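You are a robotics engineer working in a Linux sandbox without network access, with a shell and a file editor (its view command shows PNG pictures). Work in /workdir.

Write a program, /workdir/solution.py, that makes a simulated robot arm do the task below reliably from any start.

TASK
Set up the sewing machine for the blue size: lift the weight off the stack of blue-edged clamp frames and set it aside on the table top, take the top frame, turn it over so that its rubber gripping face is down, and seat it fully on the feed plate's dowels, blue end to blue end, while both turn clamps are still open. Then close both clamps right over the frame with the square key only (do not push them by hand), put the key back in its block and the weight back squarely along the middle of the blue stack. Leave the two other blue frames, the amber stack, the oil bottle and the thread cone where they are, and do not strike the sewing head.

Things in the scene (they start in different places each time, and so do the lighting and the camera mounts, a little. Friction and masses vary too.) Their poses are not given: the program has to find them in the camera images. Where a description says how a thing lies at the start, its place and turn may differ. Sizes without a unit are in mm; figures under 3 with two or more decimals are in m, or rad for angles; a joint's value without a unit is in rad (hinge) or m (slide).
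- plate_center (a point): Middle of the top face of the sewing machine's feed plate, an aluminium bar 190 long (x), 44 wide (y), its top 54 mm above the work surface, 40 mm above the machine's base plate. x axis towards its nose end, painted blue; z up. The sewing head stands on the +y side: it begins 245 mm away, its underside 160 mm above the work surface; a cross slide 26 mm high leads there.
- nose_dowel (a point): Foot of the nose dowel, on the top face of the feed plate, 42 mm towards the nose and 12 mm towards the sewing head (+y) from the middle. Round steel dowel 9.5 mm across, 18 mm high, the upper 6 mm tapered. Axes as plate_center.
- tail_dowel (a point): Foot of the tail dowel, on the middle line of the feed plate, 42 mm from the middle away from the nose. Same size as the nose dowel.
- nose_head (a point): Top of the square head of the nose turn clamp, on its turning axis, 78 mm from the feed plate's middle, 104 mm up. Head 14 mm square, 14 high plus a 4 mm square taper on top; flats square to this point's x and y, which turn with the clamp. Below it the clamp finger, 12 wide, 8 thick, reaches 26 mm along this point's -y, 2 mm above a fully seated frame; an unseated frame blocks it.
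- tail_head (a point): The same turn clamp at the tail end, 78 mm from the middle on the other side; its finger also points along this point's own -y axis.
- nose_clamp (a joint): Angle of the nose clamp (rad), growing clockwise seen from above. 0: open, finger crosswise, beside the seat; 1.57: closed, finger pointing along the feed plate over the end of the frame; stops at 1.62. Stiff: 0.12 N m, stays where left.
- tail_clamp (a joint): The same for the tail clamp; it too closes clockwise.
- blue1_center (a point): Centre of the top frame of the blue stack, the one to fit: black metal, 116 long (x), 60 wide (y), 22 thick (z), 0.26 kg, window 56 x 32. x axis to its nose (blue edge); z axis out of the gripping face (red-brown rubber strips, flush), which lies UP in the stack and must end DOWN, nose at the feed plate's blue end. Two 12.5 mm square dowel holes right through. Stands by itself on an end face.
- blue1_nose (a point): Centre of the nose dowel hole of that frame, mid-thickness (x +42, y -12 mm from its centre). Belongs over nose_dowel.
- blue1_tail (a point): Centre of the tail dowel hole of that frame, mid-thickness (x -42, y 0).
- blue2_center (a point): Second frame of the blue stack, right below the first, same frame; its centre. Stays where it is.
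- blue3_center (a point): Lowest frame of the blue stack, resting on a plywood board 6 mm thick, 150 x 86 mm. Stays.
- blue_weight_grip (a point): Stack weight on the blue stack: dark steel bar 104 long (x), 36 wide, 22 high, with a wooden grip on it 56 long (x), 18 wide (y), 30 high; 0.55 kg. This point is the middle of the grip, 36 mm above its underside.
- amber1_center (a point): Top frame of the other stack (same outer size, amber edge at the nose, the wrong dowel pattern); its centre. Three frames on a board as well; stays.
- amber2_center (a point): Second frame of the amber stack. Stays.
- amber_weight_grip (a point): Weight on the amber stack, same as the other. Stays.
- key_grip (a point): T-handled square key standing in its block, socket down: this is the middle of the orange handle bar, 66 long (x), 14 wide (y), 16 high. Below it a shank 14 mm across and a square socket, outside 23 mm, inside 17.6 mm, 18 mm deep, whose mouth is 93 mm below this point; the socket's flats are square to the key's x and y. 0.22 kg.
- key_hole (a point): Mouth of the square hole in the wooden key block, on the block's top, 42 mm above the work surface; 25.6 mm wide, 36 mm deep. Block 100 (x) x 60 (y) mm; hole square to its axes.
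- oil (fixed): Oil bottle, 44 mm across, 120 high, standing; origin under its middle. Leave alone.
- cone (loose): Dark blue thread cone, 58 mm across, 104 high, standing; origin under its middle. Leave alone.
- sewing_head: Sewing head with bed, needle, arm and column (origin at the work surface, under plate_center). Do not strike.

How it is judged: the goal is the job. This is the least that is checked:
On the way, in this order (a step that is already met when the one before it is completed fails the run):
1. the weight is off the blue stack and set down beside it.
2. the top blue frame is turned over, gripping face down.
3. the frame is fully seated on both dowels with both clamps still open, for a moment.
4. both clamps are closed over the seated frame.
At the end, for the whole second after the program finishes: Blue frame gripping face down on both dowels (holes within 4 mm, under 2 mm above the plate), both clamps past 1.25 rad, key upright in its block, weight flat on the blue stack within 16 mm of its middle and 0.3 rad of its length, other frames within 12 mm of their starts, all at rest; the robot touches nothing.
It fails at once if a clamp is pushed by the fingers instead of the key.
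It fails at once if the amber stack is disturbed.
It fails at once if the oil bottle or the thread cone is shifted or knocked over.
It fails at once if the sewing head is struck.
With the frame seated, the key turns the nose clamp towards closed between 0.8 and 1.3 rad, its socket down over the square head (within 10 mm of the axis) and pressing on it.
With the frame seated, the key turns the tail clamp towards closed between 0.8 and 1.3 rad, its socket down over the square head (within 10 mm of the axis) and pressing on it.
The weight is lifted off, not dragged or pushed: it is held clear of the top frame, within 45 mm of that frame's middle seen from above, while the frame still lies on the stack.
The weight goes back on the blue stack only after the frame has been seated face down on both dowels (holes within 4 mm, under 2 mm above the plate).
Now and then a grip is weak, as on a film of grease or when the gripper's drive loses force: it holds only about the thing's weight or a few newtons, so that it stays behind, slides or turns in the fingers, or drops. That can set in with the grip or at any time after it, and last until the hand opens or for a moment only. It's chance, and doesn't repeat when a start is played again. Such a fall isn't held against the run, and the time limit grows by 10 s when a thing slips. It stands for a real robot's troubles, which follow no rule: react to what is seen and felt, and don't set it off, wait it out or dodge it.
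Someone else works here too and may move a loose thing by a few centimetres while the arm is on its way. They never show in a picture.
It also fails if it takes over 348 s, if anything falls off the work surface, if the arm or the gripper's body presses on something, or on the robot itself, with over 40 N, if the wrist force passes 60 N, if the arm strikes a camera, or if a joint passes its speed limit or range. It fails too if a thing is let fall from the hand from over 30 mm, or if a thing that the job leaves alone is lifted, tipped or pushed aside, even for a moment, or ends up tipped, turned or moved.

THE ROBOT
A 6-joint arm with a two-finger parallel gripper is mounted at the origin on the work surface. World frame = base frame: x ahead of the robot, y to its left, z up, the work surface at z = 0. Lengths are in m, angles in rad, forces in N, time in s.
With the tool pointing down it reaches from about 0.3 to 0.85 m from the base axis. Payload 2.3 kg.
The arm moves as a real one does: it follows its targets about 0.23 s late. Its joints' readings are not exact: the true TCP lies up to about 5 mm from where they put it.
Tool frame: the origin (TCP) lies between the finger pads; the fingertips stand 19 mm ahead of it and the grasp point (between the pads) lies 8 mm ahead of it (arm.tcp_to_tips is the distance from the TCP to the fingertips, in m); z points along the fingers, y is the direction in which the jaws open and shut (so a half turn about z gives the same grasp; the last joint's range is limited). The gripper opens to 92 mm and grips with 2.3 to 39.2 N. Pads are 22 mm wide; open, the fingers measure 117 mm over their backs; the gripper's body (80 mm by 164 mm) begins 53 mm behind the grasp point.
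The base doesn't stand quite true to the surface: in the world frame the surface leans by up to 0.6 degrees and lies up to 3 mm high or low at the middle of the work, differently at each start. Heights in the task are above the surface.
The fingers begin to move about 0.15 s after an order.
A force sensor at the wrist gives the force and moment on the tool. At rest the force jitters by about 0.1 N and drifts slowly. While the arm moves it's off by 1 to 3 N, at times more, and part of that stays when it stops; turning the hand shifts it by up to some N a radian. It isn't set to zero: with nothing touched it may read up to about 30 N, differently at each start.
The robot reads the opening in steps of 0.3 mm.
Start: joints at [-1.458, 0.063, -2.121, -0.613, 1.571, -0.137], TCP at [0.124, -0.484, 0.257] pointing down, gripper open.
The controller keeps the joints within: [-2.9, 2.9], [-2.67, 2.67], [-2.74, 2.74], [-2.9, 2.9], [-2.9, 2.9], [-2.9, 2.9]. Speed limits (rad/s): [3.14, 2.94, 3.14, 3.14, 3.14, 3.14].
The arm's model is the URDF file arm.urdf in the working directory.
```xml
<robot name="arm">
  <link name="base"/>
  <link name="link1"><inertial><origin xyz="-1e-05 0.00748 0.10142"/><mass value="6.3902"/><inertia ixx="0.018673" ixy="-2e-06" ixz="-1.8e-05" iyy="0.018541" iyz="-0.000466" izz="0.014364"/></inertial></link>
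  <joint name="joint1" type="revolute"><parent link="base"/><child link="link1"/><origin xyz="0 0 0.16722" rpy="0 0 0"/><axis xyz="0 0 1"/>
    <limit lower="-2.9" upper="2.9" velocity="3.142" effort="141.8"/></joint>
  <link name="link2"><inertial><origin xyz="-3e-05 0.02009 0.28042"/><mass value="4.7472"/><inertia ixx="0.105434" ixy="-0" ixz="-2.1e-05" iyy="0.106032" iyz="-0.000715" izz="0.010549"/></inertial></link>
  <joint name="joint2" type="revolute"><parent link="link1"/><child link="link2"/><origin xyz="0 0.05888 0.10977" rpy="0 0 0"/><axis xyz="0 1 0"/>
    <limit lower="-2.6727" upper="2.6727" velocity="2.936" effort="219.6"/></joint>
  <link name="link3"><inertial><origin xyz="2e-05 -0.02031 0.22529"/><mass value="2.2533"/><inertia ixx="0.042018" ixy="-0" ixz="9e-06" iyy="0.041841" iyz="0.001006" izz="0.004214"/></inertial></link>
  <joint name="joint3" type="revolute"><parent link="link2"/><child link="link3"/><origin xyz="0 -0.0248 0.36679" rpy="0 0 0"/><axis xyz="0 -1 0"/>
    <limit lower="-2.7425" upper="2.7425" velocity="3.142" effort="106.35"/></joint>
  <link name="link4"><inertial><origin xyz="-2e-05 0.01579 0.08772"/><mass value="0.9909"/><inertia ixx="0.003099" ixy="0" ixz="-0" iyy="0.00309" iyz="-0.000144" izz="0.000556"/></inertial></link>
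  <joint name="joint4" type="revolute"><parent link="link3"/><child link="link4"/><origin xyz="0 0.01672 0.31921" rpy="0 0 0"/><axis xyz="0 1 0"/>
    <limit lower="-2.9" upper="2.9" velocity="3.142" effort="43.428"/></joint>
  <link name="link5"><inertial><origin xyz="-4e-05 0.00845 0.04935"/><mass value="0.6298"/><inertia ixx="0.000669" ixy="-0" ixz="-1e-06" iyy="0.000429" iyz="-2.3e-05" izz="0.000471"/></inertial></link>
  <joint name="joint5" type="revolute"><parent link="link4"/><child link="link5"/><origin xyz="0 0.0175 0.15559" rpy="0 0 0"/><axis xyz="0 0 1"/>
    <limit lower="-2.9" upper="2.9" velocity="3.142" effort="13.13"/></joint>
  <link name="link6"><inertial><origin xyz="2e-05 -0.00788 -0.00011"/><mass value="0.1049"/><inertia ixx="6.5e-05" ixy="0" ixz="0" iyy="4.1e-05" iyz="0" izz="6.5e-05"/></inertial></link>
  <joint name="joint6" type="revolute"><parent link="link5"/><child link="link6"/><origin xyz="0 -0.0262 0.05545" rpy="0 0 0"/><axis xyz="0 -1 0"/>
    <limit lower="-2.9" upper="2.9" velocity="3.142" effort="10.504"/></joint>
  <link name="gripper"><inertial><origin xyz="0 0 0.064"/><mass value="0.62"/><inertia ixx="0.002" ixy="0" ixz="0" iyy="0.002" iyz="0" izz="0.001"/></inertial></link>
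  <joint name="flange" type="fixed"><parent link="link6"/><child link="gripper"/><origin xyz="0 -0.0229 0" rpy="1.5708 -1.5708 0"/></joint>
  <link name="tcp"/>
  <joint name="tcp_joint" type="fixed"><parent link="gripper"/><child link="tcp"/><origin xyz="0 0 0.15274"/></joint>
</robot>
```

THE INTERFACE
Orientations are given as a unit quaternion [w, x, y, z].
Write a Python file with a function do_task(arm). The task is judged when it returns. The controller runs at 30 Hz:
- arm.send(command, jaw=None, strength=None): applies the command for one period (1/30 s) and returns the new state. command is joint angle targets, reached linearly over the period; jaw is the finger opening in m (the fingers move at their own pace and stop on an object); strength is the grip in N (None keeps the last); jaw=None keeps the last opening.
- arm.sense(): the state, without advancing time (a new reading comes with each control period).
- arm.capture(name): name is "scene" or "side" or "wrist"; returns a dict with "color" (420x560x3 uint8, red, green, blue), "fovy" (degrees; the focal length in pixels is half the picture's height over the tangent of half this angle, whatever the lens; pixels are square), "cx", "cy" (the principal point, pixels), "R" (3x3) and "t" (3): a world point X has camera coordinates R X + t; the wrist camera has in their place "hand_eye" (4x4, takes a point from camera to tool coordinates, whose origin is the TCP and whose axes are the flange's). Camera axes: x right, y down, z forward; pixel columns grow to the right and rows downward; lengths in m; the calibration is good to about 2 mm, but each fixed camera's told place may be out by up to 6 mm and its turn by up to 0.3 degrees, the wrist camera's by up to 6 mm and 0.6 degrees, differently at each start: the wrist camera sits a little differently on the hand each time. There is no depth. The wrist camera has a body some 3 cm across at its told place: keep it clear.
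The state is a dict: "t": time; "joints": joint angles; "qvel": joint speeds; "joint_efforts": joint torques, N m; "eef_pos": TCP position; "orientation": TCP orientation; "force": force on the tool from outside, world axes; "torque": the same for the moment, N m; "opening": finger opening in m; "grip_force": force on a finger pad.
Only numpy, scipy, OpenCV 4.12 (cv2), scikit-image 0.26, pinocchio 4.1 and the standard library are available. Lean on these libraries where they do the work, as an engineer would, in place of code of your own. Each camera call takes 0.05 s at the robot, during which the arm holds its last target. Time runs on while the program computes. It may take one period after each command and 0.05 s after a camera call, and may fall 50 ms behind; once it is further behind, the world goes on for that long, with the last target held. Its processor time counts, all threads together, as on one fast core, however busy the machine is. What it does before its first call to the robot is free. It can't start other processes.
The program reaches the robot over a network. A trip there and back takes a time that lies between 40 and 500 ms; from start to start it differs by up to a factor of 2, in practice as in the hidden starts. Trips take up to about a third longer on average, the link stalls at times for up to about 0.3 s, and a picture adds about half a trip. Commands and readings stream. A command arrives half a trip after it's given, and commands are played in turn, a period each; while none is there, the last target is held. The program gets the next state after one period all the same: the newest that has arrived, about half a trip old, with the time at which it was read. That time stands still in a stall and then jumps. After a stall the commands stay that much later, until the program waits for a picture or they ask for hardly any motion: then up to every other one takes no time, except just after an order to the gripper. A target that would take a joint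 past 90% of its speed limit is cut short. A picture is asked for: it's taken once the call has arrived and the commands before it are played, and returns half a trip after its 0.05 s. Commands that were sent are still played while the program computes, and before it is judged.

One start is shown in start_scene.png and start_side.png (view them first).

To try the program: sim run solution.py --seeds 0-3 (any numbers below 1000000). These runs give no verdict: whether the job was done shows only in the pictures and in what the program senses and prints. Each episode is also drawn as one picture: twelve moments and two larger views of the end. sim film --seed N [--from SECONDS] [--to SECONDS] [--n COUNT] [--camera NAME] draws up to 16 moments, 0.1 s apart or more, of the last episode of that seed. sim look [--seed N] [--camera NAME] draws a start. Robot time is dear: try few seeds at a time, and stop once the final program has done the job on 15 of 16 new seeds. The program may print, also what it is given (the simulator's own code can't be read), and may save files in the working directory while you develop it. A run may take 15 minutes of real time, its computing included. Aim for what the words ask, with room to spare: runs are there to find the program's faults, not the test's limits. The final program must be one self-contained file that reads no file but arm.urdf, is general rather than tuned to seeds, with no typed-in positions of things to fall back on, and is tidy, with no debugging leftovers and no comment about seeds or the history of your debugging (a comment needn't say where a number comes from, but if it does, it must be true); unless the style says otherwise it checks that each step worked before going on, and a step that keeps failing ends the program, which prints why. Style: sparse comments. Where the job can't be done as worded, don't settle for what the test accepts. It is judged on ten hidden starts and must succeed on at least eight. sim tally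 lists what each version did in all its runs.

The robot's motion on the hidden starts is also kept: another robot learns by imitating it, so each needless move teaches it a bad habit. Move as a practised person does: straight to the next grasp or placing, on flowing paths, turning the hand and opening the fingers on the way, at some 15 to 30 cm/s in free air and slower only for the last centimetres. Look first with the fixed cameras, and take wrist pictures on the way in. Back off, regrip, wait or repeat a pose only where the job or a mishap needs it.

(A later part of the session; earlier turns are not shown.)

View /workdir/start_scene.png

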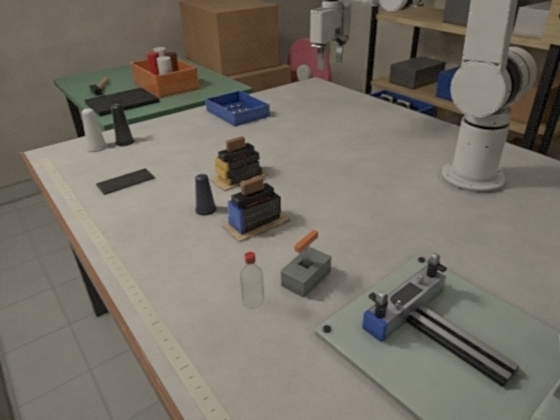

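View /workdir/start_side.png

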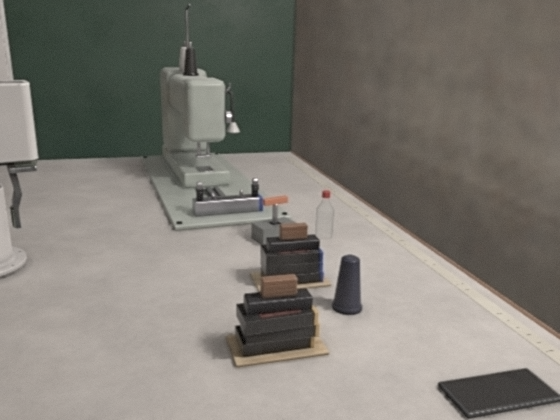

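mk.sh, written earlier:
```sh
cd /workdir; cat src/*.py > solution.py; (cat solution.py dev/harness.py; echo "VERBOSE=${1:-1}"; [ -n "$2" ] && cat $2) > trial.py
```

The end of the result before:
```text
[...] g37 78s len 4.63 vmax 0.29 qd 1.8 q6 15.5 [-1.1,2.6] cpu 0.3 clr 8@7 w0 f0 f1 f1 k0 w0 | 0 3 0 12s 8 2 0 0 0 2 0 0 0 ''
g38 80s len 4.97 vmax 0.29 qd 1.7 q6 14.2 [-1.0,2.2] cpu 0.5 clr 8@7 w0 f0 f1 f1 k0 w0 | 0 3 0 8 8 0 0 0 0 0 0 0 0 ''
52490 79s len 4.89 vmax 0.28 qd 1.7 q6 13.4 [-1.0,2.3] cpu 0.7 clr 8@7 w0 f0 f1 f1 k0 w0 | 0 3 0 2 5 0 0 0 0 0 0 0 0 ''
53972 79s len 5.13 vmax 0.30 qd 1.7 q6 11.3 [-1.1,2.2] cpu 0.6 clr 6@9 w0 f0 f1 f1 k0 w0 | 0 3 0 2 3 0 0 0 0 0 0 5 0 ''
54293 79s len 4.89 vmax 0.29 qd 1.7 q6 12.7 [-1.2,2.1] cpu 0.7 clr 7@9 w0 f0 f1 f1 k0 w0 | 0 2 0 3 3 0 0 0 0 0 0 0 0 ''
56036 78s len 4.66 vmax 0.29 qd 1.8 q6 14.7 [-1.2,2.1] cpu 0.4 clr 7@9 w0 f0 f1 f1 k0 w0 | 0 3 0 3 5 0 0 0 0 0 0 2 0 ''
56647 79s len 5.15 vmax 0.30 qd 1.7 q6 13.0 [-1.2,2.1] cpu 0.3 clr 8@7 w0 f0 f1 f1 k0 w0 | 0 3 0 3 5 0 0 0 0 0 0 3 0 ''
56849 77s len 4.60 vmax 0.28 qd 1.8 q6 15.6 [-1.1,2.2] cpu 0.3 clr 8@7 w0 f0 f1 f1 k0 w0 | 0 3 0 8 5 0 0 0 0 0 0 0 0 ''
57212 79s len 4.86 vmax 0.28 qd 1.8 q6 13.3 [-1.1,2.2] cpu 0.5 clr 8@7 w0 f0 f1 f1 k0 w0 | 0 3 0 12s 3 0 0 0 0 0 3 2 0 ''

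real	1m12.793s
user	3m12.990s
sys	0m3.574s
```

```bash
cd /workdir && sh dev/mk.sh 0 && wc -l solution.py && cat solution.py | sed -n 1,520p
```

```bash
cd /workdir && cat dev/harness.py dev/mk.sh; sim tally | tail -30
```

```text
1762 solution.py
"""Fits the blue clamp frame to the sewing machine's feed plate and locks it with the square key."""
import os
from collections import Counter, deque, namedtuple
from functools import cached_property, partial

import cv2
import numpy as np
import pinocchio as pin
from scipy.interpolate import CubicSpline
from scipy.spatial.transform import Rotation
from skimage.feature import peak_local_max

cv2.setNumThreads(1)
MM = 1e-3
DT = 1 / 30
EX, EY, EZ = np.eye(3)
inv, norm = np.linalg.inv, np.linalg.norm


class Failure(Exception):
    """The job cannot go on."""


class Mishap(Exception):
    """A step went wrong and can be tried again."""


# ---------------------------------------------------------------- geometry

def rigid(shift=(0, 0, 0), turn=(0, 0, 0)):
    T = np.eye(4)
    T[:3, :3] = pin.exp3(np.asarray(turn, float))
    T[:3, 3] = shift
    return T


def nudge(v):
    return rigid(v[:3], v[3:])


def offset(A, B):
    """The six-vector v for which B = A @ nudge(v)."""
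    R = A[:3, :3].T
    return np.concatenate([R @ (B[:3, 3] - A[:3, 3]), pin.log3(R @ B[:3, :3])])


def carry(T, points):
    return points @ T[:3, :3].T + T[:3, 3]


def shifted(T, by):
    return rigid(by) @ T


def raised(T, height):
    return shifted(T, height * EZ)


def backed_off(T, distance):
    return T @ rigid(-distance * EZ)


def lean(T):
    return np.arccos(np.clip(-T[2, 2], -1, 1))


def level(position, yaw):
    return rigid(position, yaw * EZ)


def heading(v):
    return np.arctan2(v[1], v[0])


def wrap(angle, period=2 * np.pi):
    return (angle + period / 2) % period - period / 2


def ramp(v, zero, one):
    return np.clip((v - zero) / (one - zero), 0, 1)


class Chain:
    """Kinematics of the arm in its base frame."""

    def __init__(self):
        beside = os.path.join(os.path.dirname(os.path.abspath(__file__)), "arm.urdf")
        self.model = pin.buildModelFromUrdf(beside if os.path.exists(beside) else "arm.urdf")
        self.data = self.model.createData()
        self.tcp = self.model.getFrameId("tcp")
        self.limit = self.model.upperPositionLimit - 0.06

    def forward(self, q):
        pin.forwardKinematics(self.model, self.data, q)
        return pin.updateFramePlacement(self.model, self.data, self.tcp).homogeneous

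    def joints(self, q):
        pin.forwardKinematics(self.model, self.data, q)
        return np.array([self.data.oMi[i].translation for i in range(1, 7)])

    def inverse(self, T, q):
        """Joint angles near q that reach T, or None."""
        for _ in range(40):
            error = offset(self.forward(q), T)
            if error @ error < 1e-10:
                return q
            J = pin.computeFrameJacobian(self.model, self.data, q, self.tcp, pin.LOCAL)
            step = np.linalg.solve(J.T @ J + 1e-6 * np.eye(6), J.T @ error)
            q = q + step * min(1, 0.4 / np.abs(step).max())
        return None


CHAIN = Chain()


# ---------------------------------------------------------------- models of the things, in mm

class Shape:
    """Visible edges, coloured patches and solid boxes of a rigid thing."""

    def __init__(self, pitch=3.0, fewest=1):
        self.pitch, self.fewest = pitch, fewest
        self._edges, self._patches, self._solids = [], [], []

    def line(self, a, b, face, other=None, outline=False):
        a, b = np.array(a, float), np.array(b, float)
        length = norm(b - a)
        count = max(self.fewest if length > 8 else 1, int(length / self.pitch))
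        along = (b - a) / length
        for u in (np.arange(count) + 0.5) / count:
            self._edges.append([*(a + u * (b - a)), *along, *face, *(face if other is None else other), outline,
                                length / count])

    def path(self, corners, z, up=1, closed=True):
        for a, b in list(zip(corners, [*corners[1:], corners[0]]))[:None if closed else -1]:
            self.line([*a, z], [*b, z], up * EZ)

    def rectangle(self, x, y, z, up=1):
        self.path([(x[0], y[0]), (x[1], y[0]), (x[1], y[1]), (x[0], y[1])], z, up)

    def patch(self, low, high, face, colour, pitch=8):
        axes = [a + (b - a) * (np.arange(n) + 0.5) / n
                for a, b in zip(low, high) for n in [max(1, round((b - a) / pitch))]]
        for point in np.stack(np.meshgrid(*axes), -1).reshape(-1, 3):
            self._patches.append((point, face, colour))

    def solid(self, x, y, z):
        self._solids.append(np.array([x, y, z], float).T)

    def paint(self, x, y, z, colour, pitch=8):
        for axis in range(3):
            for side in (0, 1):
                face = np.array([x, y, z], float)
                face[axis] = face[axis, side]
                self.patch(*face.T, np.eye(3)[axis] * (2 * side - 1), colour, pitch)

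    def box(self, x, y, z, colour=None, pitch=8, bevel=0.0):
        self.solid(x, y, z)
        span = np.array([x, y, z], float)
        for i, j, k in ((0, 1, 2), (1, 2, 0), (2, 0, 1)):
            for sj, sk in ((-1, -1), (-1, 1), (1, -1), (1, 1)):
                ends = np.empty((2, 3))
                ends[:, i] = span[i] + [1 + 2 * bevel, -1 - 2 * bevel]
                ends[:, j] = span[j, max(sj, 0)] - sj * bevel
                ends[:, k] = span[k, max(sk, 0)] - sk * bevel
                self.line(*ends, sj * np.eye(3)[j], sk * np.eye(3)[k])
        if colour:
            self.paint(x, y, z, colour, pitch)

    def cylinder(self, centre, radii, z, colour=None, sides=16):
        angles = 2 * np.pi * np.arange(sides + 1) / sides
        out = [np.array([np.cos(a), np.sin(a), 0]) for a in angles]
        faces = [np.array([np.cos(a), np.sin(a), 0]) for a in angles + np.pi / sides]
        rings = [[[*centre, h] + r * d for d in out] for r, h in zip(radii, z)]
        for i in range(sides):
            self.line(rings[0][i], rings[0][i + 1], faces[i], -EZ)
            self.line(rings[1][i], rings[1][i + 1], faces[i], EZ)
            self.line(rings[0][i + 1], rings[1][i + 1], faces[i], faces[i + 1], outline=True)
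            for u in (0.15, 0.5, 0.85) if colour else ():
                self._patches.append((rings[0][i] * (1 - u) + rings[1][i] * u, out[i], colour))
        r = 0.72 * min(radii)
        self.solid(centre[0] + np.array([-r, r]), centre[1] + np.array([-r, r]), z)

    def done(self):
        e = np.array(self._edges, float).reshape(-1, 14)
        self.points, self.along, self.faces = e[:, :3] * MM, e[:, 3:6], e[:, 6:12].reshape(-1, 2, 3)
        self.outline, self.lengths = e[:, 12] > 0, e[:, 13] * MM
        self.solids = np.array(self._solids).reshape(-1, 2, 3) * MM
        self.spots = np.array([p[0] for p in self._patches]).reshape(-1, 3) * MM
        self.spot_faces = np.array([p[1] for p in self._patches]).reshape(-1, 3)
        self.colours = np.array([p[2] for p in self._patches])
        return self


def plate_shape():
    s = Shape(4)
    s.box((-95, 84), (-20.9, 20.9), (-40, 0))
    s.box((84, 95.6), (-21.9, 21.9), (-40, 0), "blue")
    arch = [(26 + 15 * np.sin(a), 15 * np.cos(a)) for a in np.linspace(0, np.pi, 11)]
    s.path([(-30, 15), *arch, (-30, -15)], 0)
    s.patch((-28, -13, 0), (30, 13, 0), EZ, "dark")
    for x, y in ((42, 12), (-42, 0)):
        s.solid((x - 4, x + 4), (y - 4, y + 4), (0, 18))
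    for x in (-145.5, 145.5):
        s.cylinder((x, -62.5), (8.1, 8.1), (-40, -37.5))
    s.pitch = 10
    s.solid((-158, 158), (-78, 520), (-54, -43))
    s.solid((-152, 152), (-72, 520), (-43, -40))
    s.path([(-159.2, 120), (-159.2, -79.6), (159.2, -79.6), (159.2, 120)], -43, closed=False)
    s.solid((-24, 24), (22, 205), (-40, -26))
    for x in (-18.3, -5.8, 5.8, 18.3):
        s.line((x, 28, -24), (x, 190, -24), EZ)
    return s.done()


def clamp_shape():
    """Origin on the turning axis at the plate's top face."""
    s = Shape(2)
    s.box((-7.1, 7.1), (-7.1, 7.1), (32, 46))
    s.rectangle((-4.6, 4.6), (-4.6, 4.6), 50)
    s.solid((-5, 5), (-5, 5), (46, 50))
    s.box((-5.6, 5.6), (-25.7, -9), (24, 32))
    s.cylinder((0, 0), (10.7, 10.7), (24, 32), sides=20)
    s.solid((-7, 7), (-7, 7), (0, 24))
    return s.done()


def frame_shape():
    s = Shape()
    s.box((-58, 58), (-30, 30), (-11, 11))
    s.paint((52, 58), (-30, 30), (-11, 11), "blue", 7)
    for up in (1, -1):
        z = 11 * up
        s.line((52, -30, z), (52, 30, z), up * EZ)
        s.line((52, 30 * up, -11), (52, 30 * up, 11), up * EY)
        s.rectangle((-28, 28), (-16, 16), z, up)
        for x, y in ((42, -12), (-42, 0)):
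            s.rectangle((x - 6.25, x + 6.25), (y - 6.25, y + 6.25), z, up)
        s.patch((-58, 30 * up, -11), (50, 30 * up, 11), up * EY, "dark", 11)
        s.patch((-58, 27 * up, 11), (50, 27 * up, 11), EZ, "dark", 11)
        s.patch((-58, 24 * up, -11), (50, 24 * up, -11), -EZ, "dark", 8)
        s.patch((-54, -28, z), (-54, 28, z), up * EZ, "dark")
        s.patch((-30, 19 * up, 11), (30, 19 * up, 11), EZ, "red", 6)
        s.patch((30.3 * up, -16, 11), (30.3 * up, 16, 11), EZ, "red", 6)
    s.rectangle((-32.6, 32.6), (-22.2, 22.2), 11)
    s.patch((-58, -30, -11), (-58, 30, 11), -EX, "dark", 11)
    return s.done()


def weight_shape():
    """Origin in the middle of the grip."""
    s = Shape(4, 7)
    s.box((-28, 28), (-9, 9), (-14, 16), "warm", bevel=0.7)
    s.box((-52, 52), (-18, 18), (-36, -14), "dark", 12, bevel=0.7)
    return s.done()


def stack_shape():
    """Three frames on their board, for finding a stack from afar. Origin on the table."""
    s = Shape(5)
    s.box((-58, 58), (-30, 30), (6, 72))
    s.paint((-58, 50), (-30, 30), (6, 72), "dark", 16)
    s.box((-52, 52), (-18, 18), (72, 94))
    s.box((-28, 28), (-9, 9), (94, 124), "warm", 9)
    s.box((-75, 75), (-43, 43), (0, 6))
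    return s.done()


def key_shape(in_block=False):
    s = Shape(5, 8)
    s.box((-33, 33), (-7, 7), (-8, 8), "warm", 6, bevel=0.3)
    s.cylinder((0, 0), (7, 7), (-69, -8))
    s.box((-11.5, 11.5), (-11.5, 11.5), (-93, -69))
    if in_block:
        s.box((-50, 50), (-30, 30), (-99, -57))
    return s.done()


def block_shape():
    """Origin at the mouth of the hole."""
    s = Shape()
    s.box((-50, 50), (-30, 30), (-42, 0))
    for _ in range(2):
        s.rectangle((-12.8, 12.8), (-12.8, 12.8), 0)
    return s.done()


def cone_shape():
    s = Shape(5)
    s.cylinder((0, 0), (27, 14), (0, 104), "dark")
    return s.done()


def bottle_shape():
    s = Shape(4)
    s.cylinder((0, 0), (22, 22), (0, 80))
    s.cylinder((0, 0), (10, 10), (104, 120), "red")
    s.solid((-18, 18), (-18, 18), (80, 104))
    return s.done()


def solid_shape(*boxes):
    s = Shape()
    for box in boxes:
        s.solid(*box)
    return s.done()


def finger_shape(opening):
    """Outline of the fingers and of the gripper's body as the wrist camera sees it, in the tool frame."""
    s = Shape(2)
    for side in (1, -1):
        def at(x, y, z):
            return x, side * (y + opening / MM / 2), z

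        back = [at(9.8, y, z) for y, z in ((3.6, 19), (8.4, 19), (8.5, -5.7), (14.4, -23.2), (12.7, -39.1))]
        for a, b in zip(back, back[1:]):
            s.line(a, b, EX)
        pad = [at(*p) for p in ((9.5, 2.65, 18), (9.5, 2.65, -6), (-9.7, 2.65, -6), (-9.7, 0.6, -6), (-9.7, 0.7, 18),
                                (9.5, 0.8, 18))]
        for a, b in zip(pad, pad[1:]):
            s.line(a, b, -EZ, EX)
    s.line((23, -20, -67), (23, 14, -67), EX)
    return s.done()


def hand_boxes(opening):
    """Boxes (low and high corner, tool frame) of the fingers."""
    half = opening / MM / 2
    boxes = []
    for x, inner, outer, z in ((11, 0, 9, (-6, 19)), (11, 2, 15, (-52, -6)), (18, 2, 42, (-67, -52))):
        boxes += [[(-x, half + inner, z[0]), (x, half + outer, z[1])],
                  [(-x, -half - outer, z[0]), (x, -half - inner, z[1])]]
    return np.array(boxes) * MM


def box_points(boxes, pitch):
    """Points on the surfaces of boxes."""
    points = []
    for low, high in boxes:
        axes = [np.linspace(a, b, int(np.ceil((b - a) / pitch)) + 1) for a, b in zip(low, high)]
        grid = np.stack(np.meshgrid(*axes), -1).reshape(-1, 3)
        points.append(grid[((grid == low) | (grid == high)).any(1)])
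    return np.concatenate(points)


PLATE, CLAMP, FRAME, WEIGHT = plate_shape(), clamp_shape(), frame_shape(), weight_shape()
STACK, KEY, BLOCK, CONE, BOTTLE = stack_shape(), key_shape(), block_shape(), cone_shape(), bottle_shape()
KEY_IN_BLOCK = key_shape(in_block=True)
SEWING_HEAD = solid_shape(((-130, 130), (215, 560), (-54, 450)))
UNDER_FRAME = solid_shape(((-62, 62), (-34, 34), (-33, -11)), ((-78, 78), (-48, 48), (-39, -33)))
ARM_COLUMN = solid_shape(((-70, 70), (-70, 70), (0, 340)))
BODY_OUTLINE = np.array([[(-24.5, -82, -135), (24.5, 82, -67)]]) * MM
BODY_POINTS = box_points(np.array([[(-40, -82, -125), (40, 82, -45)]]) * MM, 20 * MM)


# ---------------------------------------------------------------- pictures

HUES = {"blue": (226, 22, 0.07, 0.18), "warm": (19, 10, 0.07, 0.18), "red": (0, 12, 0.04, 0.11)}


class View:
    """One picture, with the joint angles and finger opening at which it was taken."""

    def __init__(self, name, shot, q, opening):
        self.name, self.q, self.opening = name, q, opening
        self.height, self.width = shot["color"].shape[:2]
        self.focal = self.height / 2 / np.tan(np.radians(shot["fovy"]) / 2)
        self.centre = np.array([shot["cx"], shot["cy"]])
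        if name == "wrist":
            self.mount = np.array(shot["hand_eye"], float)
        else:
            self.mount = inv(np.vstack([np.c_[shot["R"], shot["t"]], [0, 0, 0, 1]]))
        image = cv2.GaussianBlur(shot["color"].astype(np.float32), (0, 0), 0.7)
        few = image[::8, ::8].reshape(-1, 3)
        light = few.sum(1)
        low, high = np.percentile(light, (60, 90))
        self.image = image / np.median(few[(light >= low) & (light <= high)], 0)
        self.tone = cv2.sqrt(self.image + 0.05)
        self._maps = {}

    @cached_property
    def hsv(self):
        return cv2.split(cv2.cvtColor(self.image, cv2.COLOR_RGB2HSV))

    def colour(self, name):
        """How well each pixel shows a colour, from 0 to 1. Chroma, unlike saturation, survives glare."""
        if name not in self._maps:
            hue, saturation, value = self.hsv
            chroma = saturation * value
            if name == "dark":
                self._maps[name] = ramp(value, 0.75, 0.5) * ramp(chroma, 0.25, 0.12)
            else:
                middle, width, dull, vivid = HUES[name]
                away = 180 - np.abs(np.abs(hue - middle) - 180)
                self._maps[name] = ramp(away, width + 6, width) * ramp(chroma, dull, vivid)
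        return self._maps[name]

    @cached_property
    def grain(self):
        """Edge direction at each pixel as a double-angle vector of length up to about 1."""
        gx, gy = (cv2.Sobel(self.tone, cv2.CV_32F, *d, scale=1 / 8) for d in ((1, 0), (0, 1)))
        mean = np.full((1, 3), 1 / 3, np.float32)
        xx, yy, xy = (cv2.transform(a * b, mean) for a, b in ((gx, gx), (gy, gy), (gx, gy)))
        total = xx + yy + 0.012 ** 2
        return cv2.merge([(xx - yy) / total, 2 * xy / total])

    def blurred(self, name, sigma):
        if (name, sigma) not in self._maps:
            sharp = self.grain if name == "grain" else self.colour(name)
            self._maps[name, sigma] = cv2.GaussianBlur(sharp, (0, 0), sigma)
        return self._maps[name, sigma]

    def project(self, X):
        return X[..., :2] / np.maximum(X[..., 2:], 0.01) * self.focal + self.centre

    def inside(self, uv, margin=2):
        u, v = uv[..., 0], uv[..., 1]
        return (u > margin) & (v > margin) & (u < self.width - 1 - margin) & (v < self.height - 1 - margin)

    def across(self, X, along):
        """Unit normals, in the picture, of edges through X."""
        t = along[..., :2] * X[..., 2:] - X[..., :2] * along[..., 2:]
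        return t[..., ::-1] * [-1, 1] / (norm(t, axis=-1, keepdims=True) + 1e-9)

    def blobs(self, colour):
        """Middles of the patches of a colour, and of their thickest parts in case two patches touch."""
        mask = (self.colour(colour) > 0.5).astype(np.uint8)
        _, _, stats, centres = cv2.connectedComponentsWithStats(mask)
        depth = cv2.GaussianBlur(cv2.distanceTransform(mask, cv2.DIST_L2, 3), (0, 0), 2)
        peaks = peak_local_max(depth, min_distance=7, threshold_abs=1.2)
        return np.concatenate([centres[1:][stats[1:, cv2.CC_STAT_AREA] >= 8], peaks[:, ::-1]])

    def nearest_edges(self, uv, normals, reach):
        """Distance along each normal to the best edge within reach, and that edge's strength."""
        steps = np.arange(-reach - 2, reach + 2.1, 0.5)
        line = uv[:, None] + normals[:, None] * steps[:, None]
        side = (normals[:, ::-1] * [-1, 1])[:, None]
        profile = sum(sample(self.tone, line + k * side) for k in (-1.5, 0, 1.5)) / 3
        slope = np.sqrt(((profile[:, 2:] - profile[:, :-2]) ** 2).mean(2))
        left, mid, right, steps = slope[:, :-2], slope[:, 1:-1], slope[:, 2:], steps[2:-2]
        merit = np.sqrt(mid) * (mid >= left) * (mid > right) * np.exp(-0.5 * (steps / reach) ** 2)
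        pick = np.arange(len(uv)), merit.argmax(1)
        bend = np.minimum(left[pick] - 2 * mid[pick] + right[pick], -1e-9)
        fine = np.clip(0.25 * (left[pick] - right[pick]) / bend, -0.25, 0.25)
        return steps[pick[1]] + fine, mid[pick] * (merit[pick] > 0)


def sample(image, uv):
    return cv2.remap(image, uv.astype(np.float32), None, cv2.INTER_LINEAR)


def agreement(grain, n):
    return grain[..., 0] * (n[..., 0] ** 2 - n[..., 1] ** 2) + grain[..., 1] * 2 * n[..., 0] * n[..., 1]


def hidden(points, blockers):
    """Which points (camera frame) lie behind any of the boxes in blockers = [(pose, boxes)]."""
    if not len(points) or not blockers:
        return np.zeros(len(points), bool)
    poses = np.repeat([T for T, _ in blockers], [len(boxes) for _, boxes in blockers], 0)
    R, t, boxes = poses[:, :3, :3], poses[:, :3, 3], np.concatenate([boxes for _, boxes in blockers])
    centres, middle = (R @ boxes.mean(1)[..., None])[..., 0] + t, points.mean(0)
    aside = norm(centres - np.clip(centres @ middle / (middle @ middle), 0, 1)[:, None] * middle, axis=1)
    near = aside < norm(boxes[:, 1] - boxes[:, 0], axis=1) / 2 + norm(points - middle, axis=1).max()
    walls = boxes[near] + [[0.4 * MM], [-0.4 * MM]] + t[near, None] @ R[near]
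    steps = (1 / (R[near].transpose(2, 0, 1) @ points.T + 1e-12)).astype(np.float32)
    a, b = walls.transpose(1, 2, 0)[..., None].astype(np.float32) * steps
    enter, leave = np.minimum(a, b).max(0), np.maximum(a, b).min(0)
    return ((enter < leave) & (leave > 0) & (enter < 1 - 1.5 * MM / norm(points, axis=1))).any(0)


def facing(shape, eyes, index=slice(None)):
    """For eyes (n, 3) in the shape's frame: which edges are turned towards each."""
    faces = shape.faces[index]
    base = (faces * shape.points[index, None]).sum(2)
    a, b = (eyes @ faces[:, k].T > base[:, k] for k in (0, 1))
    return np.where(shape.outline[index], a ^ b, a | b)


def visible_edges(view, shape, M, blockers):
    X = carry(M, shape.points)
    index = np.flatnonzero(facing(shape, inv(M)[None, :3, 3])[0] & view.inside(view.project(X), 5))
    lengthwise = np.abs((shape.along[index] @ M[:3, :3].T * X[index]).sum(1)) > 0.97 * norm(X[index], axis=1)
    return index[~lengthwise & ~hidden(X[index], [(M, shape.solids), *blockers])]


def likeness(view, shape, poses, blockers, sigma):
    """How well each of the poses (camera frame) explains the colours and edges in the picture."""
    R, t = poses[:, :3, :3], poses[:, :3, 3]
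    Rt = R.transpose(0, 2, 1)
    eyes = -(t[:, None] @ R)[:, 0]
    own = [(poses[0], shape.solids)] if blockers is not None else []

    def unhidden(points):
        return ~hidden(carry(poses[0], points), own + (blockers or []))

    def lookup(name, X, shown):
        uv = view.project(X)
        return sample(view.blurred(name, sigma), uv), shown * view.inside(uv)

    scores = []
    for colour in np.unique(shape.colours):
        index = np.flatnonzero(shape.colours == colour)
        index = index[unhidden(shape.spots[index])]
        if len(index):
            spots, faces = shape.spots[index], shape.spot_faces[index]
            area = np.maximum(eyes @ faces.T - (faces * spots).sum(1), 0) / norm(eyes, axis=1)[:, None]
            value, area = lookup(colour, spots @ Rt + t[:, None], area)
            scores.append(((value - 0.3) * area).sum(1) / (area.sum(1) + 1))
    index = np.flatnonzero(unhidden(shape.points))
    index = index[::len(index) // 130 + 1]
    if not len(index):
        return np.zeros(len(poses))
    X = shape.points[index] @ Rt + t[:, None]
    n = view.across(X, shape.along[index] @ Rt)
    grain, shown = lookup("grain", X, facing(shape, eyes, index))
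    return 2 * (agreement(grain, n) * shown).sum(1) / (shown.sum(1).mean() + 8) + (np.mean(scores, 0) if scores else 0)
```

```text


# ---- development harness
import pickle, time, functools, copy, warnings
warnings.simplefilter("ignore")
np.set_printoptions(precision=1,suppress=True,linewidth=200)
_real_do=do_task
class _D: pass
def _show(T): return np.r_[T[:3,3]*1000,Rotation.from_matrix(T[:3,:3]).as_euler('xyz',True)].round(1)
def _dump(x):
    pickle.dump(x,_D.f);_D.f.flush()
def _snap(w):
    return dict(x=w.x.copy(),P=w.P.copy(),things=[(t.name,t.anchor,t.slot,t.parent if not isinstance(t.parent,Thing) else t.parent.name) for t in w.things])
def _t(): return f"{_D.job.robot.state['t']:5.1f}"
class _Proxy:
    def __init__(s,a): s.a=a;s.buf=[];s.tcp_to_tips=a.tcp_to_tips
    def sense(s): return s.a.sense()
    def send(s,c,j=None,st=None):
        if _D.fault: j,st=_D.fault(j,st)
        r=s.a.send(c,j,st);s.buf.append((np.array(c),j,r))
        if len(s.buf)>=10:_dump(('log',s.buf));s.buf=[]
        return r
    def capture(s,n):
        r=s.a.capture(n);_D.shot=r;return r
def _wrap(cls,name,after=None,before=None):
    f=getattr(cls,name)
    @functools.wraps(f)
    def g(self,*a,**k):
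        c=before(self,*a,**k) if before else None;t=time.process_time()
        try:r=f(self,*a,**k)
        except Mishap as e:
            if not hasattr(e,'told'):e.told=1;print(_t(),'!!',end=' ')
            raise
        if after:after(self,r,c,time.process_time()-t,*a,**k)
        return r
    setattr(cls,name,g)
def _pic(self,r,c,dt,name):
    _D.n+=1;r.n=_D.n;_dump(('view',_D.n,name,_D.shot,r.q,r.opening,self.state['t'],_snap(self.world)))
def _mb(self,view,thing,*a,**k): return inv(self.camera(view))@self.pose(thing,view.q)
def _ma(self,r,c,dt,view,thing,*a,**k):
    M=inv(self.camera(view))@self.pose(thing,view.q);_dump(('fit',view.n,thing.name,r,_snap(self)))
    if VERBOSE or r<.55:print(f'      v{view.n} {view.name} {thing.name} {r:.2f} inn',_show(inv(c)@M))
def _step(n):
    def b(self,*a,**k):_D.step=n;_dump(('step',n,self.robot.state['t']));(print(_t(),n) if VERBOSE else _D.steps.append(f'{n}@{_t().strip()}'))
    return b
def do_task(arm):
    _D.n=0;_D.fault=None;_D.steps=[];_D.gaps=[];_D.step=None
    tmp=f'/workdir/runs/tmp{os.getpid()}_{time.time_ns()}.pkl';_D.f=open(tmp,'wb')
    _wrap(Robot,'picture',_pic);_wrap(World,'measure',_ma,_mb)
    for n in STEPS:
        if hasattr(Job,n):_wrap(Job,n,before=_step(n))
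    def low(s,r,c,dt,*a,**k):
        _D.gaps.append(round(float(r)*1000,1))
        if VERBOSE:print(_t(),'   gap',round(r*1000,1))
    _wrap(Job,'lower',low)
    if VERBOSE:_wrap(Job,'choose',lambda s,r,c,dt,*a,**k:print('      choose',a[0].name,round(dt,2),r and _show(r[1])))
    init=Job.__init__
    def i2(s,a):
        init(s,a);_D.job=s
    Job.__init__=i2
    def sv(s,r,c,dt):
        tag=str(int(abs(_D.shot0['t'][0])*1e5));os.replace(tmp,f'/workdir/runs/{tag}.pkl');print('run',tag,'survey cpu',round(dt,2))
        if VERBOSE:print({t.name:_show(s.pose(t))[[0,1,5]].tolist() for t in s.world.things})
    _wrap(Job,'survey',sv)
    p=_Proxy(arm);cap=p.capture
    def c2(n):
        r=cap(n)
        if not hasattr(_D,'shot0'):_D.shot0=r
        return r
    p.capture=c2
    if 'make_fault' in globals():_D.fault=make_fault()
    try:_real_do(p)
    finally:
        _dump(('log',p.buf));print(' '.join(_D.steps));print('gaps',_D.gaps,'angles',[round(float(_D.job.angle(c)),2) for c in _D.job.clamps])
    for n in('scene','side'):_D.job.robot.picture(n)
STEPS='park_weight stand_frame seat_frame take_key close_clamp return_key return_weight look_for_missing recover put_aside'.split()
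cd /workdir; cat src/*.py > solution.py; (cat solution.py dev/harness.py; echo "VERBOSE=${1:-1}"; [ -n "$2" ] && cat $2) > trial.py
true
versions 1-4: 41 runs
version 5, trial.py: 1 runs, on seeds 1; peak wrist force 35 N, highest fall 0 mm, largest shift of a thing to be left alone 0 mm
version 6, trial.py: 1 runs, on seeds 1; peak wrist force 14 N, highest fall 0 mm, largest shift of a thing to be left alone 0 mm
version 7, trial.py: 1 runs, on seeds 1; peak wrist force 31 N, highest fall 0 mm, largest shift of a thing to be left alone 0 mm
version 8, trial.py: 1 runs, on seeds 1; peak wrist force 30 N, highest fall 0 mm, largest shift of a thing to be left alone 0 mm
version 9, trial.py: 2 runs, on seeds 1-2; peak wrist force 35 N, highest fall 0 mm, largest shift of a thing to be left alone 0 mm
version 10, trial.py: 4 runs, on seeds 3-6; peak wrist force 34 N, highest fall 0 mm, largest shift of a thing to be left alone 0 mm
version 11, trial.py: 4 runs, on seeds 5-8; peak wrist force 32 N, highest fall 0 mm, largest shift of a thing to be left alone 0 mm
version 12, trial.py: 4 runs, on seeds 7-10; peak wrist force 24 N, highest fall 0 mm, largest shift of a thing to be left alone 0 mm
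version 13, trial.py: 2 runs, on seeds 9-10; peak wrist force 25 N, highest fall 65 mm, largest shift of a thing to be left alone 42 mm
version 14, trial.py: 2 runs, on seeds 9-10; peak wrist force 23 N, highest fall 80 mm, largest shift of a thing to be left alone 0 mm
version 15, trial.py: 2 runs, on seeds 2,9; peak wrist force 16 N, highest fall 70 mm, largest shift of a thing to be left alone 0 mm
version 16, trial.py: 4 runs, on seeds 11-14; peak wrist force 26 N, highest fall 0 mm, largest shift of a thing to be left alone 0 mm
The program as it stands hasn't run.
```

```bash
cd /workdir && sed -n 520,1000p solution.py
```

```bash
cd /workdir && sed -n 1000,1400p solution.py
```

```bash
cd /workdir && sed -n 1400,1770p solution.py
```

```text

def colour_match(view, shape, M, blockers):
    X = carry(M, shape.spots)
    uv = view.project(X)
    shown = ((shape.spot_faces @ M[:3, :3].T * X).sum(1) < -0.2 * norm(X, axis=1)) & view.inside(uv)
    shown[shown] = ~hidden(X[shown], [(M, shape.solids), *blockers])
    groups = [shown & (shape.colours == colour) for colour in np.unique(shape.colours)]
    matches = [sample(view.colour(shape.colours[g][0]), uv[None, g]).mean() for g in groups if g.sum() > 3]
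    return np.mean(matches) if matches else 1.0


Fit = namedtuple("Fit", "offset information support length")


def align(view, shape, M0, start, prior, blockers, reaches):
    """Pulls the shape's edges onto the picture's, starting at an offset from the pose M0."""
    v, stiffness = start.copy(), inv(prior)
    for reach in reaches:
        M = M0 @ nudge(v)
        index = visible_edges(view, shape, M, blockers)
        if len(index) < 12:
            return Fit(start, np.zeros((6, 6)), 0.0, 0)
        P, R = shape.points[index], M[:3, :3]
        X = carry(M, P)
        n = view.across(X, shape.along[index] @ R.T)
        gap, strength = view.nearest_edges(view.project(X), n, reach)
        g = np.c_[n, -(n * X[:, :2]).sum(1) / X[:, 2]] * (view.focal / X[:, 2:]) @ R
        A = np.c_[g, np.cross(P, g)]
        trust = ramp(strength, 0.004, 0.02) * min(1, 40 / len(index)) / 0.5 ** 2
        step = np.zeros(6)
        for scale in np.array([0.7, 0.4, 0.3, 0.3]) * reach:
            w = trust / (1 + ((gap - A @ step) / scale) ** 2) ** 2
            information = A.T * w @ A
            step = np.linalg.solve(information + stiffness, A.T @ (w * gap) - stiffness @ v)
        v = offset(M0, M @ nudge(step))
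    lined_up = agreement(sample(view.blurred("grain", 1.0), (view.project(X) + n * gap[:, None])[None])[0], n)
    miss = np.abs(gap - A @ step)
    found, quality = (miss < 1.3) & (lined_up > 0.2), ramp(miss, 2.0, 0.5) * ramp(lined_up, 0.1, 0.8)
    pixels = norm(view.project(carry(M, P + shape.along[index] * shape.lengths[index, None])) - view.project(X), axis=1)
    support = found.mean() * (1 if shape is PLATE else ramp(colour_match(view, shape, M, blockers), 0.2, 0.5))
    return Fit(v, information, support, pixels @ (1.3 * quality - 0.3))


# ---------------------------------------------------------------- what is known of the world

class Thing:
    def __init__(self, name, shape, berth=0.0):
        self.name, self.shape = name, shape
        self.berth = berth * np.array([[-1, -1, -0.4], [1, 1, 0.4]])
        self.anchor = self.parent = self.slot = self.last_rest = None


HAND = "hand"
BASE, JOINTS, SLACK = slice(0, 6), slice(6, 12), slice(12, 18)
CAMERAS = {"wrist": slice(18, 24), "scene": slice(24, 30), "side": slice(30, 36)}


class World:
    """Kalman filter over the things' poses and the errors of base, joints and cameras.
    Its frame lies in the table top."""

    def __init__(self):
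        self.x = np.zeros(36)
        self.P = np.diag(np.concatenate([
            [0, 0, 3 * MM, 0.005, 0.005, 0], [0.004] * 6, [0] * 6, [3.5 * MM] * 3, [0.006] * 3,
            *[[3.5 * MM] * 3 + [0.003] * 3] * 2]) ** 2)
        self.things = []

    def base(self, x):
        middle = 0.5 * EX
        return rigid(middle) @ nudge(x[BASE]) @ rigid(-middle)

    def tool(self, q, x=None):
        x = self.x if x is None else x
        return self.base(x) @ CHAIN.forward(q + x[JOINTS] + x[SLACK])

    def reach(self, T, near):
        error = self.x[JOINTS] + self.x[SLACK]
        q = CHAIN.inverse(inv(self.base(self.x)) @ T, near + error)
        return None if q is None else q - error

    def arm_moved(self):
        """Part of the joints' error holds only near the pose at which it was seen."""
        self.x[SLACK] = self.P[SLACK] = self.P[:, SLACK] = 0
        self.P[SLACK, SLACK] = np.eye(6) * 0.0025 ** 2

    def camera(self, view, x=None):
        x = self.x if x is None else x
        holder = self.tool(view.q, x) if view.name == "wrist" else self.base(x)
        return holder @ view.mount @ nudge(x[CAMERAS[view.name]])

    def local(self, thing, x=None):
        return thing.anchor @ nudge((self.x if x is None else x)[thing.slot])

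    def pose(self, thing, q=None, x=None):
        if thing.parent is None:
            return self.local(thing, x)
        parent = self.tool(q, x) if thing.parent is HAND else self.pose(thing.parent, q, x)
        return parent @ self.local(thing, x)

    def put(self, thing, pose, spread, parent=None):
        """Sets a thing's pose in its parent's frame; spread is along and about the parent's axes."""
        if thing.slot is None:
            thing.slot = slice(len(self.x), len(self.x) + 6)
            self.x, self.P = np.pad(self.x, (0, 6)), np.pad(self.P, (0, 6))
        if thing not in self.things:
            self.things.append(thing)
        thing.anchor, thing.parent = pose, parent
        self.x[thing.slot] = self.P[thing.slot] = self.P[:, thing.slot] = 0
        self.loosen(thing, spread)

    def loosen(self, thing, spread):
        A = np.kron(np.eye(2), self.local(thing)[:3, :3].T) * spread
        self.P[thing.slot, thing.slot] += A @ A.T

    def gaps(self, points, thing):
        """Signed distance from each point to a thing's solid boxes."""
        p = carry(inv(self.pose(thing)), points)[:, None]
        d = np.maximum(thing.shape.solids[:, 0] - p, p - thing.shape.solids[:, 1])
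        return (norm(np.maximum(d, 0), axis=2) + np.minimum(d.max(2), 0)).min(1)

    def blockers(self, view, but=()):
        eye = inv(self.camera(view))
        hand = np.concatenate([hand_boxes(view.opening) + [[-MM], [MM]], BODY_OUTLINE])
        return [(eye @ self.tool(view.q), hand)] + [
            (eye @ self.pose(t, view.q), t.shape.solids) for t in self.things if t not in but]

    def covering(self, view, thing):
        return self.blockers(view, [thing]) if len(thing.shape.solids) else []

    def linearised(self, view, thing):
        def seen(x):
            return inv(self.camera(view, x)) @ self.pose(thing, view.q, x)

        slots = [BASE, JOINTS, SLACK, CAMERAS[view.name], thing.slot]
        if isinstance(thing.parent, Thing):
            slots.append(thing.parent.slot)
        M, J = seen(self.x), np.zeros((6, len(self.x)))
        for i in np.r_[tuple(slots)]:
            x = self.x.copy()
            x[i] += 1e-5
            J[:, i] = offset(M, seen(x)) / 1e-5
        return M, J

    def measure(self, view, thing, guess=None, least=0.45, reaches=(4, 3, 2, 2)):
        """Fits a thing's edges in a picture and learns from it. Returns the share of edges found."""
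        M, J = self.linearised(view, thing)
        noise = (0.2 * MM, 0.001) if view.name == "wrist" else (1 * MM, 0.005)
        S = J @ self.P @ J.T + np.diag(np.repeat(noise, 3) ** 2)
        start = np.zeros(6) if guess is None else offset(M, inv(self.camera(view)) @ guess)
        v, information, support, _ = align(view, thing.shape, M, start, S, self.covering(view, thing), reaches)
        if support >= least:
            K = self.P @ J.T @ inv(S)
            self.x = self.x + K @ v
            self.P = self.P - K @ (S - inv(inv(S) + information)) @ K.T
        return support

    def trial(self, view, thing, guess, spread):
        """Fits a thing's edges near a guess without learning; spread is in the thing's own axes."""
        M = inv(self.camera(view)) @ guess
        fit = align(view, thing.shape, M, np.zeros(6), np.diag(spread) ** 2, self.covering(view, thing), (5, 3, 2))
        return guess @ nudge(fit.offset), fit

    def calibrate_wrist(self, view):
        """Finds how the camera sits on the hand from the outline of the fingers."""
        fingers = Thing("fingers", finger_shape(view.opening))
        tool = self.tool(view.q)
        self.put(fingers, np.eye(4), np.zeros(6), HAND)
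        self.things.remove(fingers)
        fits = []
        for depth in np.linspace(-6, 6, 5) * MM:
            guess, _ = self.search([view], fingers.shape, backed_off(tool, depth), planar(9 * MM, 0, 2 * MM),
                                   axes=tool[:3, :3], rounds=3, count=120)
            fits.append(self.trial(view, fingers, guess, planar(2 * MM, 0.007, 2 * MM, 0.007)))
        return self.measure(view, fingers, max(fits, key=lambda fit: fit[1].support)[0], 0.6, (3, 2, 2))

    def search(self, views, shape, start, spread, but=(), axes=np.eye(3), rounds=5, count=160, shrink=0.5, blur=5.0):
        """The likeliest pose near start; spread is along and about the given axes."""
        rng = np.random.default_rng(0)
        scenes = [(v, inv(self.camera(v)), self.blockers(v, but) if len(shape.solids) else None) for v in views]
        best, spread = np.zeros((1, 6)), np.asarray(spread, float)
        for k in range(rounds):
            tries = best[np.arange(count) % len(best)]
            tries[len(best):] += rng.uniform(-1, 1, (count - len(best), 6)) * spread * shrink ** k
            poses = np.tile(start, (count, 1, 1))
            poses[:, :3, :3] = Rotation.from_rotvec(tries[:, 3:] @ axes.T).as_matrix() @ start[:3, :3]
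            poses[:, :3, 3] += tries[:, :3] @ axes.T
            score = 0
            for view, eye, blockers in scenes:
                pixels = spread[:3].max() * shrink ** k * view.focal / (eye @ start)[2, 3]
                sigma = min(blur, 5.0 if pixels > 25 else 2.5 if pixels > 8 else 1.0)
                score = score + likeness(view, shape, eye @ poses, blockers, sigma) / len(scenes)
            order = np.argsort(-score)[:6]
            best = tries[order]
        return poses[order[0]], score[order[0]]

    def sightings(self, view, colour, z, around):
        """Where the blobs of a colour would lie at height z: around a place, or else away from all known things."""
        C = self.camera(view)
        uv = view.blobs(colour)
        rays = np.c_[(uv - view.centre) / view.focal, np.ones(len(uv))] @ C[:3, :3].T
        points = C[:3, 3] + rays * ((z - C[2, 3]) / rays[:, 2:])
        wanted = (rays[:, 2] < 0) & (points[:, 0] > 0.1) & (norm(points[:, :2], axis=1) < 0.9)
        if around is not None:
            return points[wanted & (norm((points - around)[:, :2], axis=1) < 0.22)]
        for thing in self.things:
            wanted &= self.gaps(points, thing) > 30 * MM
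        return points[wanted]

    def find(self, views, shape, colour, mark, rests, keep, turns=36, around=None):
        """Scored poses of a shape whose point mark shows as a coloured blob; rests are the ways it may lie."""
        turns = np.array([level((0, 0, 0), a) for a in np.arange(turns) * 2 * np.pi / turns])
        jitter = np.array([rigid(12 * MM * way) for way in (0 * EX, EX, -EX, EY, -EY)])
        starts = []
        for rest in rests:
            at = carry(rest, mark)
            about_mark = ((jitter[:, None] if around is None else np.eye(4)) @ turns @ rigid(-at) @ rest).reshape(-1, 4, 4)
            for point in np.concatenate([self.sightings(v, colour, at[2], around) for v in views]):
                poses = rigid(point) @ about_mark
                score = sum(likeness(v, shape, inv(self.camera(v)) @ poses, None, 2.5) for v in views)
                starts.append((score.max(), poses[score.argmax()]))
        chosen = []
        for _, T in sorted(starts, key=lambda s: -s[0]):
            if len(chosen) < keep and all(norm(offset(T, c) * [70, 70, 70, 3, 3, 3]) > 1 for c in chosen):
                chosen.append(T)
        return [self.search(views, shape, T, planar(15 * MM, 0.2), rounds=4, count=120) for T in chosen]


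def planar(shift, turn, lift=0.0, tilt=0.0):
    return np.array([shift, shift, lift, tilt, tilt, turn])


# ---------------------------------------------------------------- motion

FREE_SPEED, NEAR_SPEED, CREEP_SPEED = 0.28, 0.14, 0.004
JOINT_SPEED = np.array([1.0, 1.0, 1.2, 1.4, 1.5, 1.8])
SERVO_LEAD = 0.1
WIDE_OPEN = 0.092
GRASP_AHEAD = 8 * MM
STANDOFF = 65 * MM
ARCHES = [(h, False) for h in (0, 0.015, 0.03, 0.05, 0.08)] + [(h, True) for h in (0.05, 0.08, 0.12, 0.18)]


class Lost(Mishap):
    """The thing has left the fingers."""


class Leg:
    """A stretch of path, given as joint angles, run with smooth ends."""

    def __init__(self, qs, length, speed, ease=0.35):
        self.qs = CubicSpline(np.linspace(0, 1, len(qs)), qs - qs[0])
        self.end = qs[-1]
        turning = (np.abs(np.diff(qs, axis=0)).max(0) * (len(qs) - 1) / JOINT_SPEED).max()
        self.cruise = max(length / speed, turning, ease)
        self.ease = min(self.cruise, max(ease, 0.55 * turning / self.cruise))

    def at(self, t):
        def covered(t):
            u = np.clip(t / self.ease, 0, 1)
            return self.ease * (u ** 3 - u ** 4 / 2) + np.maximum(t - self.ease, 0)

        return self.qs((covered(t) - covered(t - self.cruise)) / self.cruise)


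def blend(start, legs):
    """Joint angles at each control period, each leg setting off while the one before slows down."""
    begins = [0.0]
    for a, b in zip(legs, legs[1:]):
        begins.append(begins[-1] + a.cruise + a.ease - min(a.ease, b.ease))
    t = np.arange(DT, begins[-1] + legs[-1].cruise + legs[-1].ease + DT, DT)
    return start + sum(leg.at(t - begin) for leg, begin in zip(legs, begins))


class Robot:
    """Moves the arm through the known world and watches the hand while it does."""

    def __init__(self, arm, world):
        self.arm, self.world = arm, world
        self.state = arm.sense()
        self.q = np.array(self.state["joints"], float)
        self.posture = self.q.copy()
        self.jaw, self.strength = WIDE_OPEN, 15.0
        self.held = self.grasp = self.lost_at = None
        self.forces = deque([self.state["force"]], 4)
        self.untouched = self.force
        self.camera_spot = np.zeros(3)
        self.exit = None  # shift and speed with which the next journey must begin

    @property
    def tool(self):
        return self.world.tool(self.q)

    @property
    def force(self):
        return np.mean(self.forces, 0)

    def send(self, command):
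        self.state = self.arm.send(command, self.jaw, self.strength)
        self.forces.append(self.state["force"])

    def wait(self, seconds):
        for _ in range(round(seconds / DT)):
            self.send(self.q)

    def picture(self, name):
        shot = self.arm.capture(name)
        self.state = self.arm.sense()
        self.forces.extend([self.state["force"]] * 4)
        q = np.array(self.state["joints"])
        return View(name, shot, q + 0.5 * (q - self.q), self.state["opening"])

    def look(self):
        self.wait(0.2)
        view = self.picture("wrist")
        self.world.arm_moved()
        self.untouched = self.force
        self.check_hold()
        return view

    def check_hold(self):
        if self.held and self.state["opening"] < self.grasp.width - 4 * MM:
            self.lost_at = self.world.pose(self.held, self.state["joints"])
            raise Lost(f"the {self.held.name} slipped out of the fingers")

    # -- where the hand can go

    def solve(self, T):
        """Joint angles for a tool pose in the arm's usual posture, or None."""
        q = self.posture.copy()
        q[0] = heading(T[:3, 3] - 0.2 * T[:3, 2])
        q[5] = wrap(q[5] + heading(CHAIN.forward(q)[:3, 1]) - heading(T[:3, 1]))
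        q = self.world.reach(T, q)
        if q is None:
            return None
        q[5] = wrap(q[5])
        usual = q[2] * self.posture[2] > 0.1 and np.sin(q[4]) * np.sin(self.posture[4]) > 0.2
        return q if usual and (np.abs(q) < CHAIN.limit).all() else None

    def clearances(self, qs, opening, load=None, but=()):
        """Least gap, for each of the joint vectors, to the table and to each thing. load is (shape, grip)."""
        parts = [(box_points(hand_boxes(opening), 13 * MM), 0.0), (BODY_POINTS, 5 * MM),
                 (self.camera_spot[None], 25 * MM)]
        if load:
            parts.append((carry(load[1], box_points(load[0].solids, 20 * MM)), 0.0))
        local = np.concatenate([p for p, _ in parts])
        radii = np.concatenate([np.full(len(p), r) for p, r in parts] + [np.full(7, 50 * MM)])
        points = []
        for q in qs:
            joint = CHAIN.joints(q)
            links = [np.linspace(joint[2], joint[3], 4)[1:], np.linspace(joint[3], joint[5], 5)[1:]]
            points.append(np.concatenate([carry(self.world.tool(q), local), *links]))
        points = np.array(points)
        gaps = [(points[..., 2] - radii).min(1)]
        for thing in self.world.things:
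            if thing in but or thing is self.held:
                continue
            p = carry(inv(self.world.pose(thing)), points)
            gap = np.full(len(points), 0.05)
            low, high = p.min(1), p.max(1)
            for a, b in thing.shape.solids + thing.berth:
                near = (np.maximum(a - high, low - b).max(1) < 0.1)
                if near.any():
                    d = np.maximum(np.maximum(a - p[near], p[near] - b), 0)
                    found = (np.sqrt(np.einsum("...i,...i", d, d)) - radii).min(1)
                    gap[near] = np.minimum(gap[near], found)
            gaps.append(gap)
        return np.array(gaps).T

    def fits(self, T, opening, but=(), room=4.5 * MM):
        q = self.solve(T)
        return q is not None and self.clearances([q], opening, None, but).min() > room

    # -- paths

    def curve(self, start, poses, speed, ease=0.35):
        qs = [start]
        for T in poses:
            qs.append(self.world.reach(T, qs[-1]))
            if qs[-1] is None or (np.abs(qs[-1]) > CHAIN.limit + 0.04).any():
                raise Mishap("a path leaves the arm's reach")
        places = np.array([T[:3, 3] for T in [self.world.tool(start), *poses]])
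        return Leg(np.array(qs), norm(np.diff(places, axis=0), axis=1).sum(), speed, ease)

    def line(self, start, goal, speed, ease=0.35):
        T = self.world.tool(start)
        return self.curve(start, [T @ nudge(u * offset(T, goal)) for u in (0.25, 0.5, 0.75, 1)], speed, ease)

    def arch(self, start, end, height, steep=False):
        """An empty hand swings about the point it looks at, a full one about its load."""
        A, B = self.world.tool(start), self.world.tool(end)
        turn, pivot = offset(A, B), np.array([0, 0, 0 if self.held else STANDOFF, 1])
        long_way_round = abs(end[5] - start[5]) > 2.2 or norm(turn[3:]) > 2.6
        poses = []
        for t in np.linspace(0, 1, 13)[1:]:
            u, rise = ((1 - np.cos(np.pi * t)) / 2, np.sin(np.pi * t)) if steep else (t, 4 * t * (1 - t))
            T = self.world.tool(start + u * (end - start)) if long_way_round else A @ nudge(u * turn)
            poses.append(shifted(T, ((A + u * (B - A) - T) @ pivot)[:3] + height * rise * EZ))
        return self.curve(start, poses, FREE_SPEED)

    def run(self, path, watch=None, jaws=None):
        """Plays a path until watch() is true, and returns whether it became so."""
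        padded = np.vstack([self.q, path, path[-1]])
        lead = SERVO_LEAD * (padded[2:] - padded[:-2]) / (2 * DT)
        bump = max(25, norm(self.force - self.untouched) + 10)
        for i, q in enumerate(path):
            if jaws and i >= jaws[0]:
                self.jaw = jaws[1]
            self.q = q
            self.send(q + lead[i])
            if watch and watch():
                self.yield_to_contact()
                return True
            if i * DT > 0.6 and norm(self.force - self.untouched) > bump:
                self.yield_to_contact()
                self.exit = self.exit or (30 * MM * EZ, NEAR_SPEED)
                raise Mishap("the hand ran into something")
            try:
                self.check_hold()
            except Lost:
                self.brake(padded[i + 2] - q)
                raise
        return False

    def brake(self, step):
        for u in np.linspace(0.85, 0, 7):
            self.q = self.q + u * step
            self.send(self.q + u * step * SERVO_LEAD / DT)

    def yield_to_contact(self):
        goal, start = np.array(self.state["joints"]), self.q
        steps = int(np.abs(goal - start).max() / (1.5 * DT)) + 1
        for u in np.arange(1, steps + 1) / steps:
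            self.q = start + u * (goal - start)
            self.send(self.q)

    def travel(self, goal, jaw=None):
        """Leaves by the planned exit, then flows to the goal on the lowest arch that clears everything."""
        end = self.solve(goal)
        if end is None:
            raise Mishap("a pose is out of reach")
        legs, q = [], self.q
        if self.exit:
            legs.append(self.line(q, shifted(self.tool, self.exit[0]), self.exit[1], 0.3))
            q = legs[0].end
        free = int(legs[0].cruise / DT) + 5 if legs else 0
        load = (self.held.shape, self.world.local(self.held)) if self.held else None
        opening = self.grasp.width if self.held else max(self.jaw, jaw or 0)
        at_ends = self.clearances([q, end], opening, load).min(0)
        needed = np.minimum(26 * MM if load else 12 * MM, at_ends - (8 * MM if load else 3 * MM))
        least = np.minimum(4 * MM, at_ends - 3 * MM)
        best, best_margin = None, -np.inf
        for height, steep in ARCHES:
            try:
                path = blend(self.q, legs + [self.arch(q, end, height, steep)])
            except Mishap:
                continue
            gaps = self.clearances(path[free::3], opening, load).min(0)
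            if (gaps >= least).all() and (gaps - needed).min() > best_margin:
                best, best_margin = path, (gaps - needed).min()
            if best_margin >= 0:
                break
        if best is None:
            raise Mishap("there is no clear path")
        self.exit = None
        self.run(best, jaws=None if jaw is None else (free, jaw))

    def move(self, stops, watch=None):
        """Straight lines through stops = [(pose, speed)]."""
        legs, q = [], self.q
        for goal, speed in stops:
            legs.append(self.line(q, goal, speed, 0.3 if speed > 0.06 else 0.15))
            q = legs[-1].end
        return self.run(blend(self.q, legs), watch)

    def feeling(self, limit, direction=None):
        """A watch for a force that has grown by limit from now on."""
        before = self.force

        def felt():
            change = np.mean(list(self.forces)[-2:], 0) - before
```

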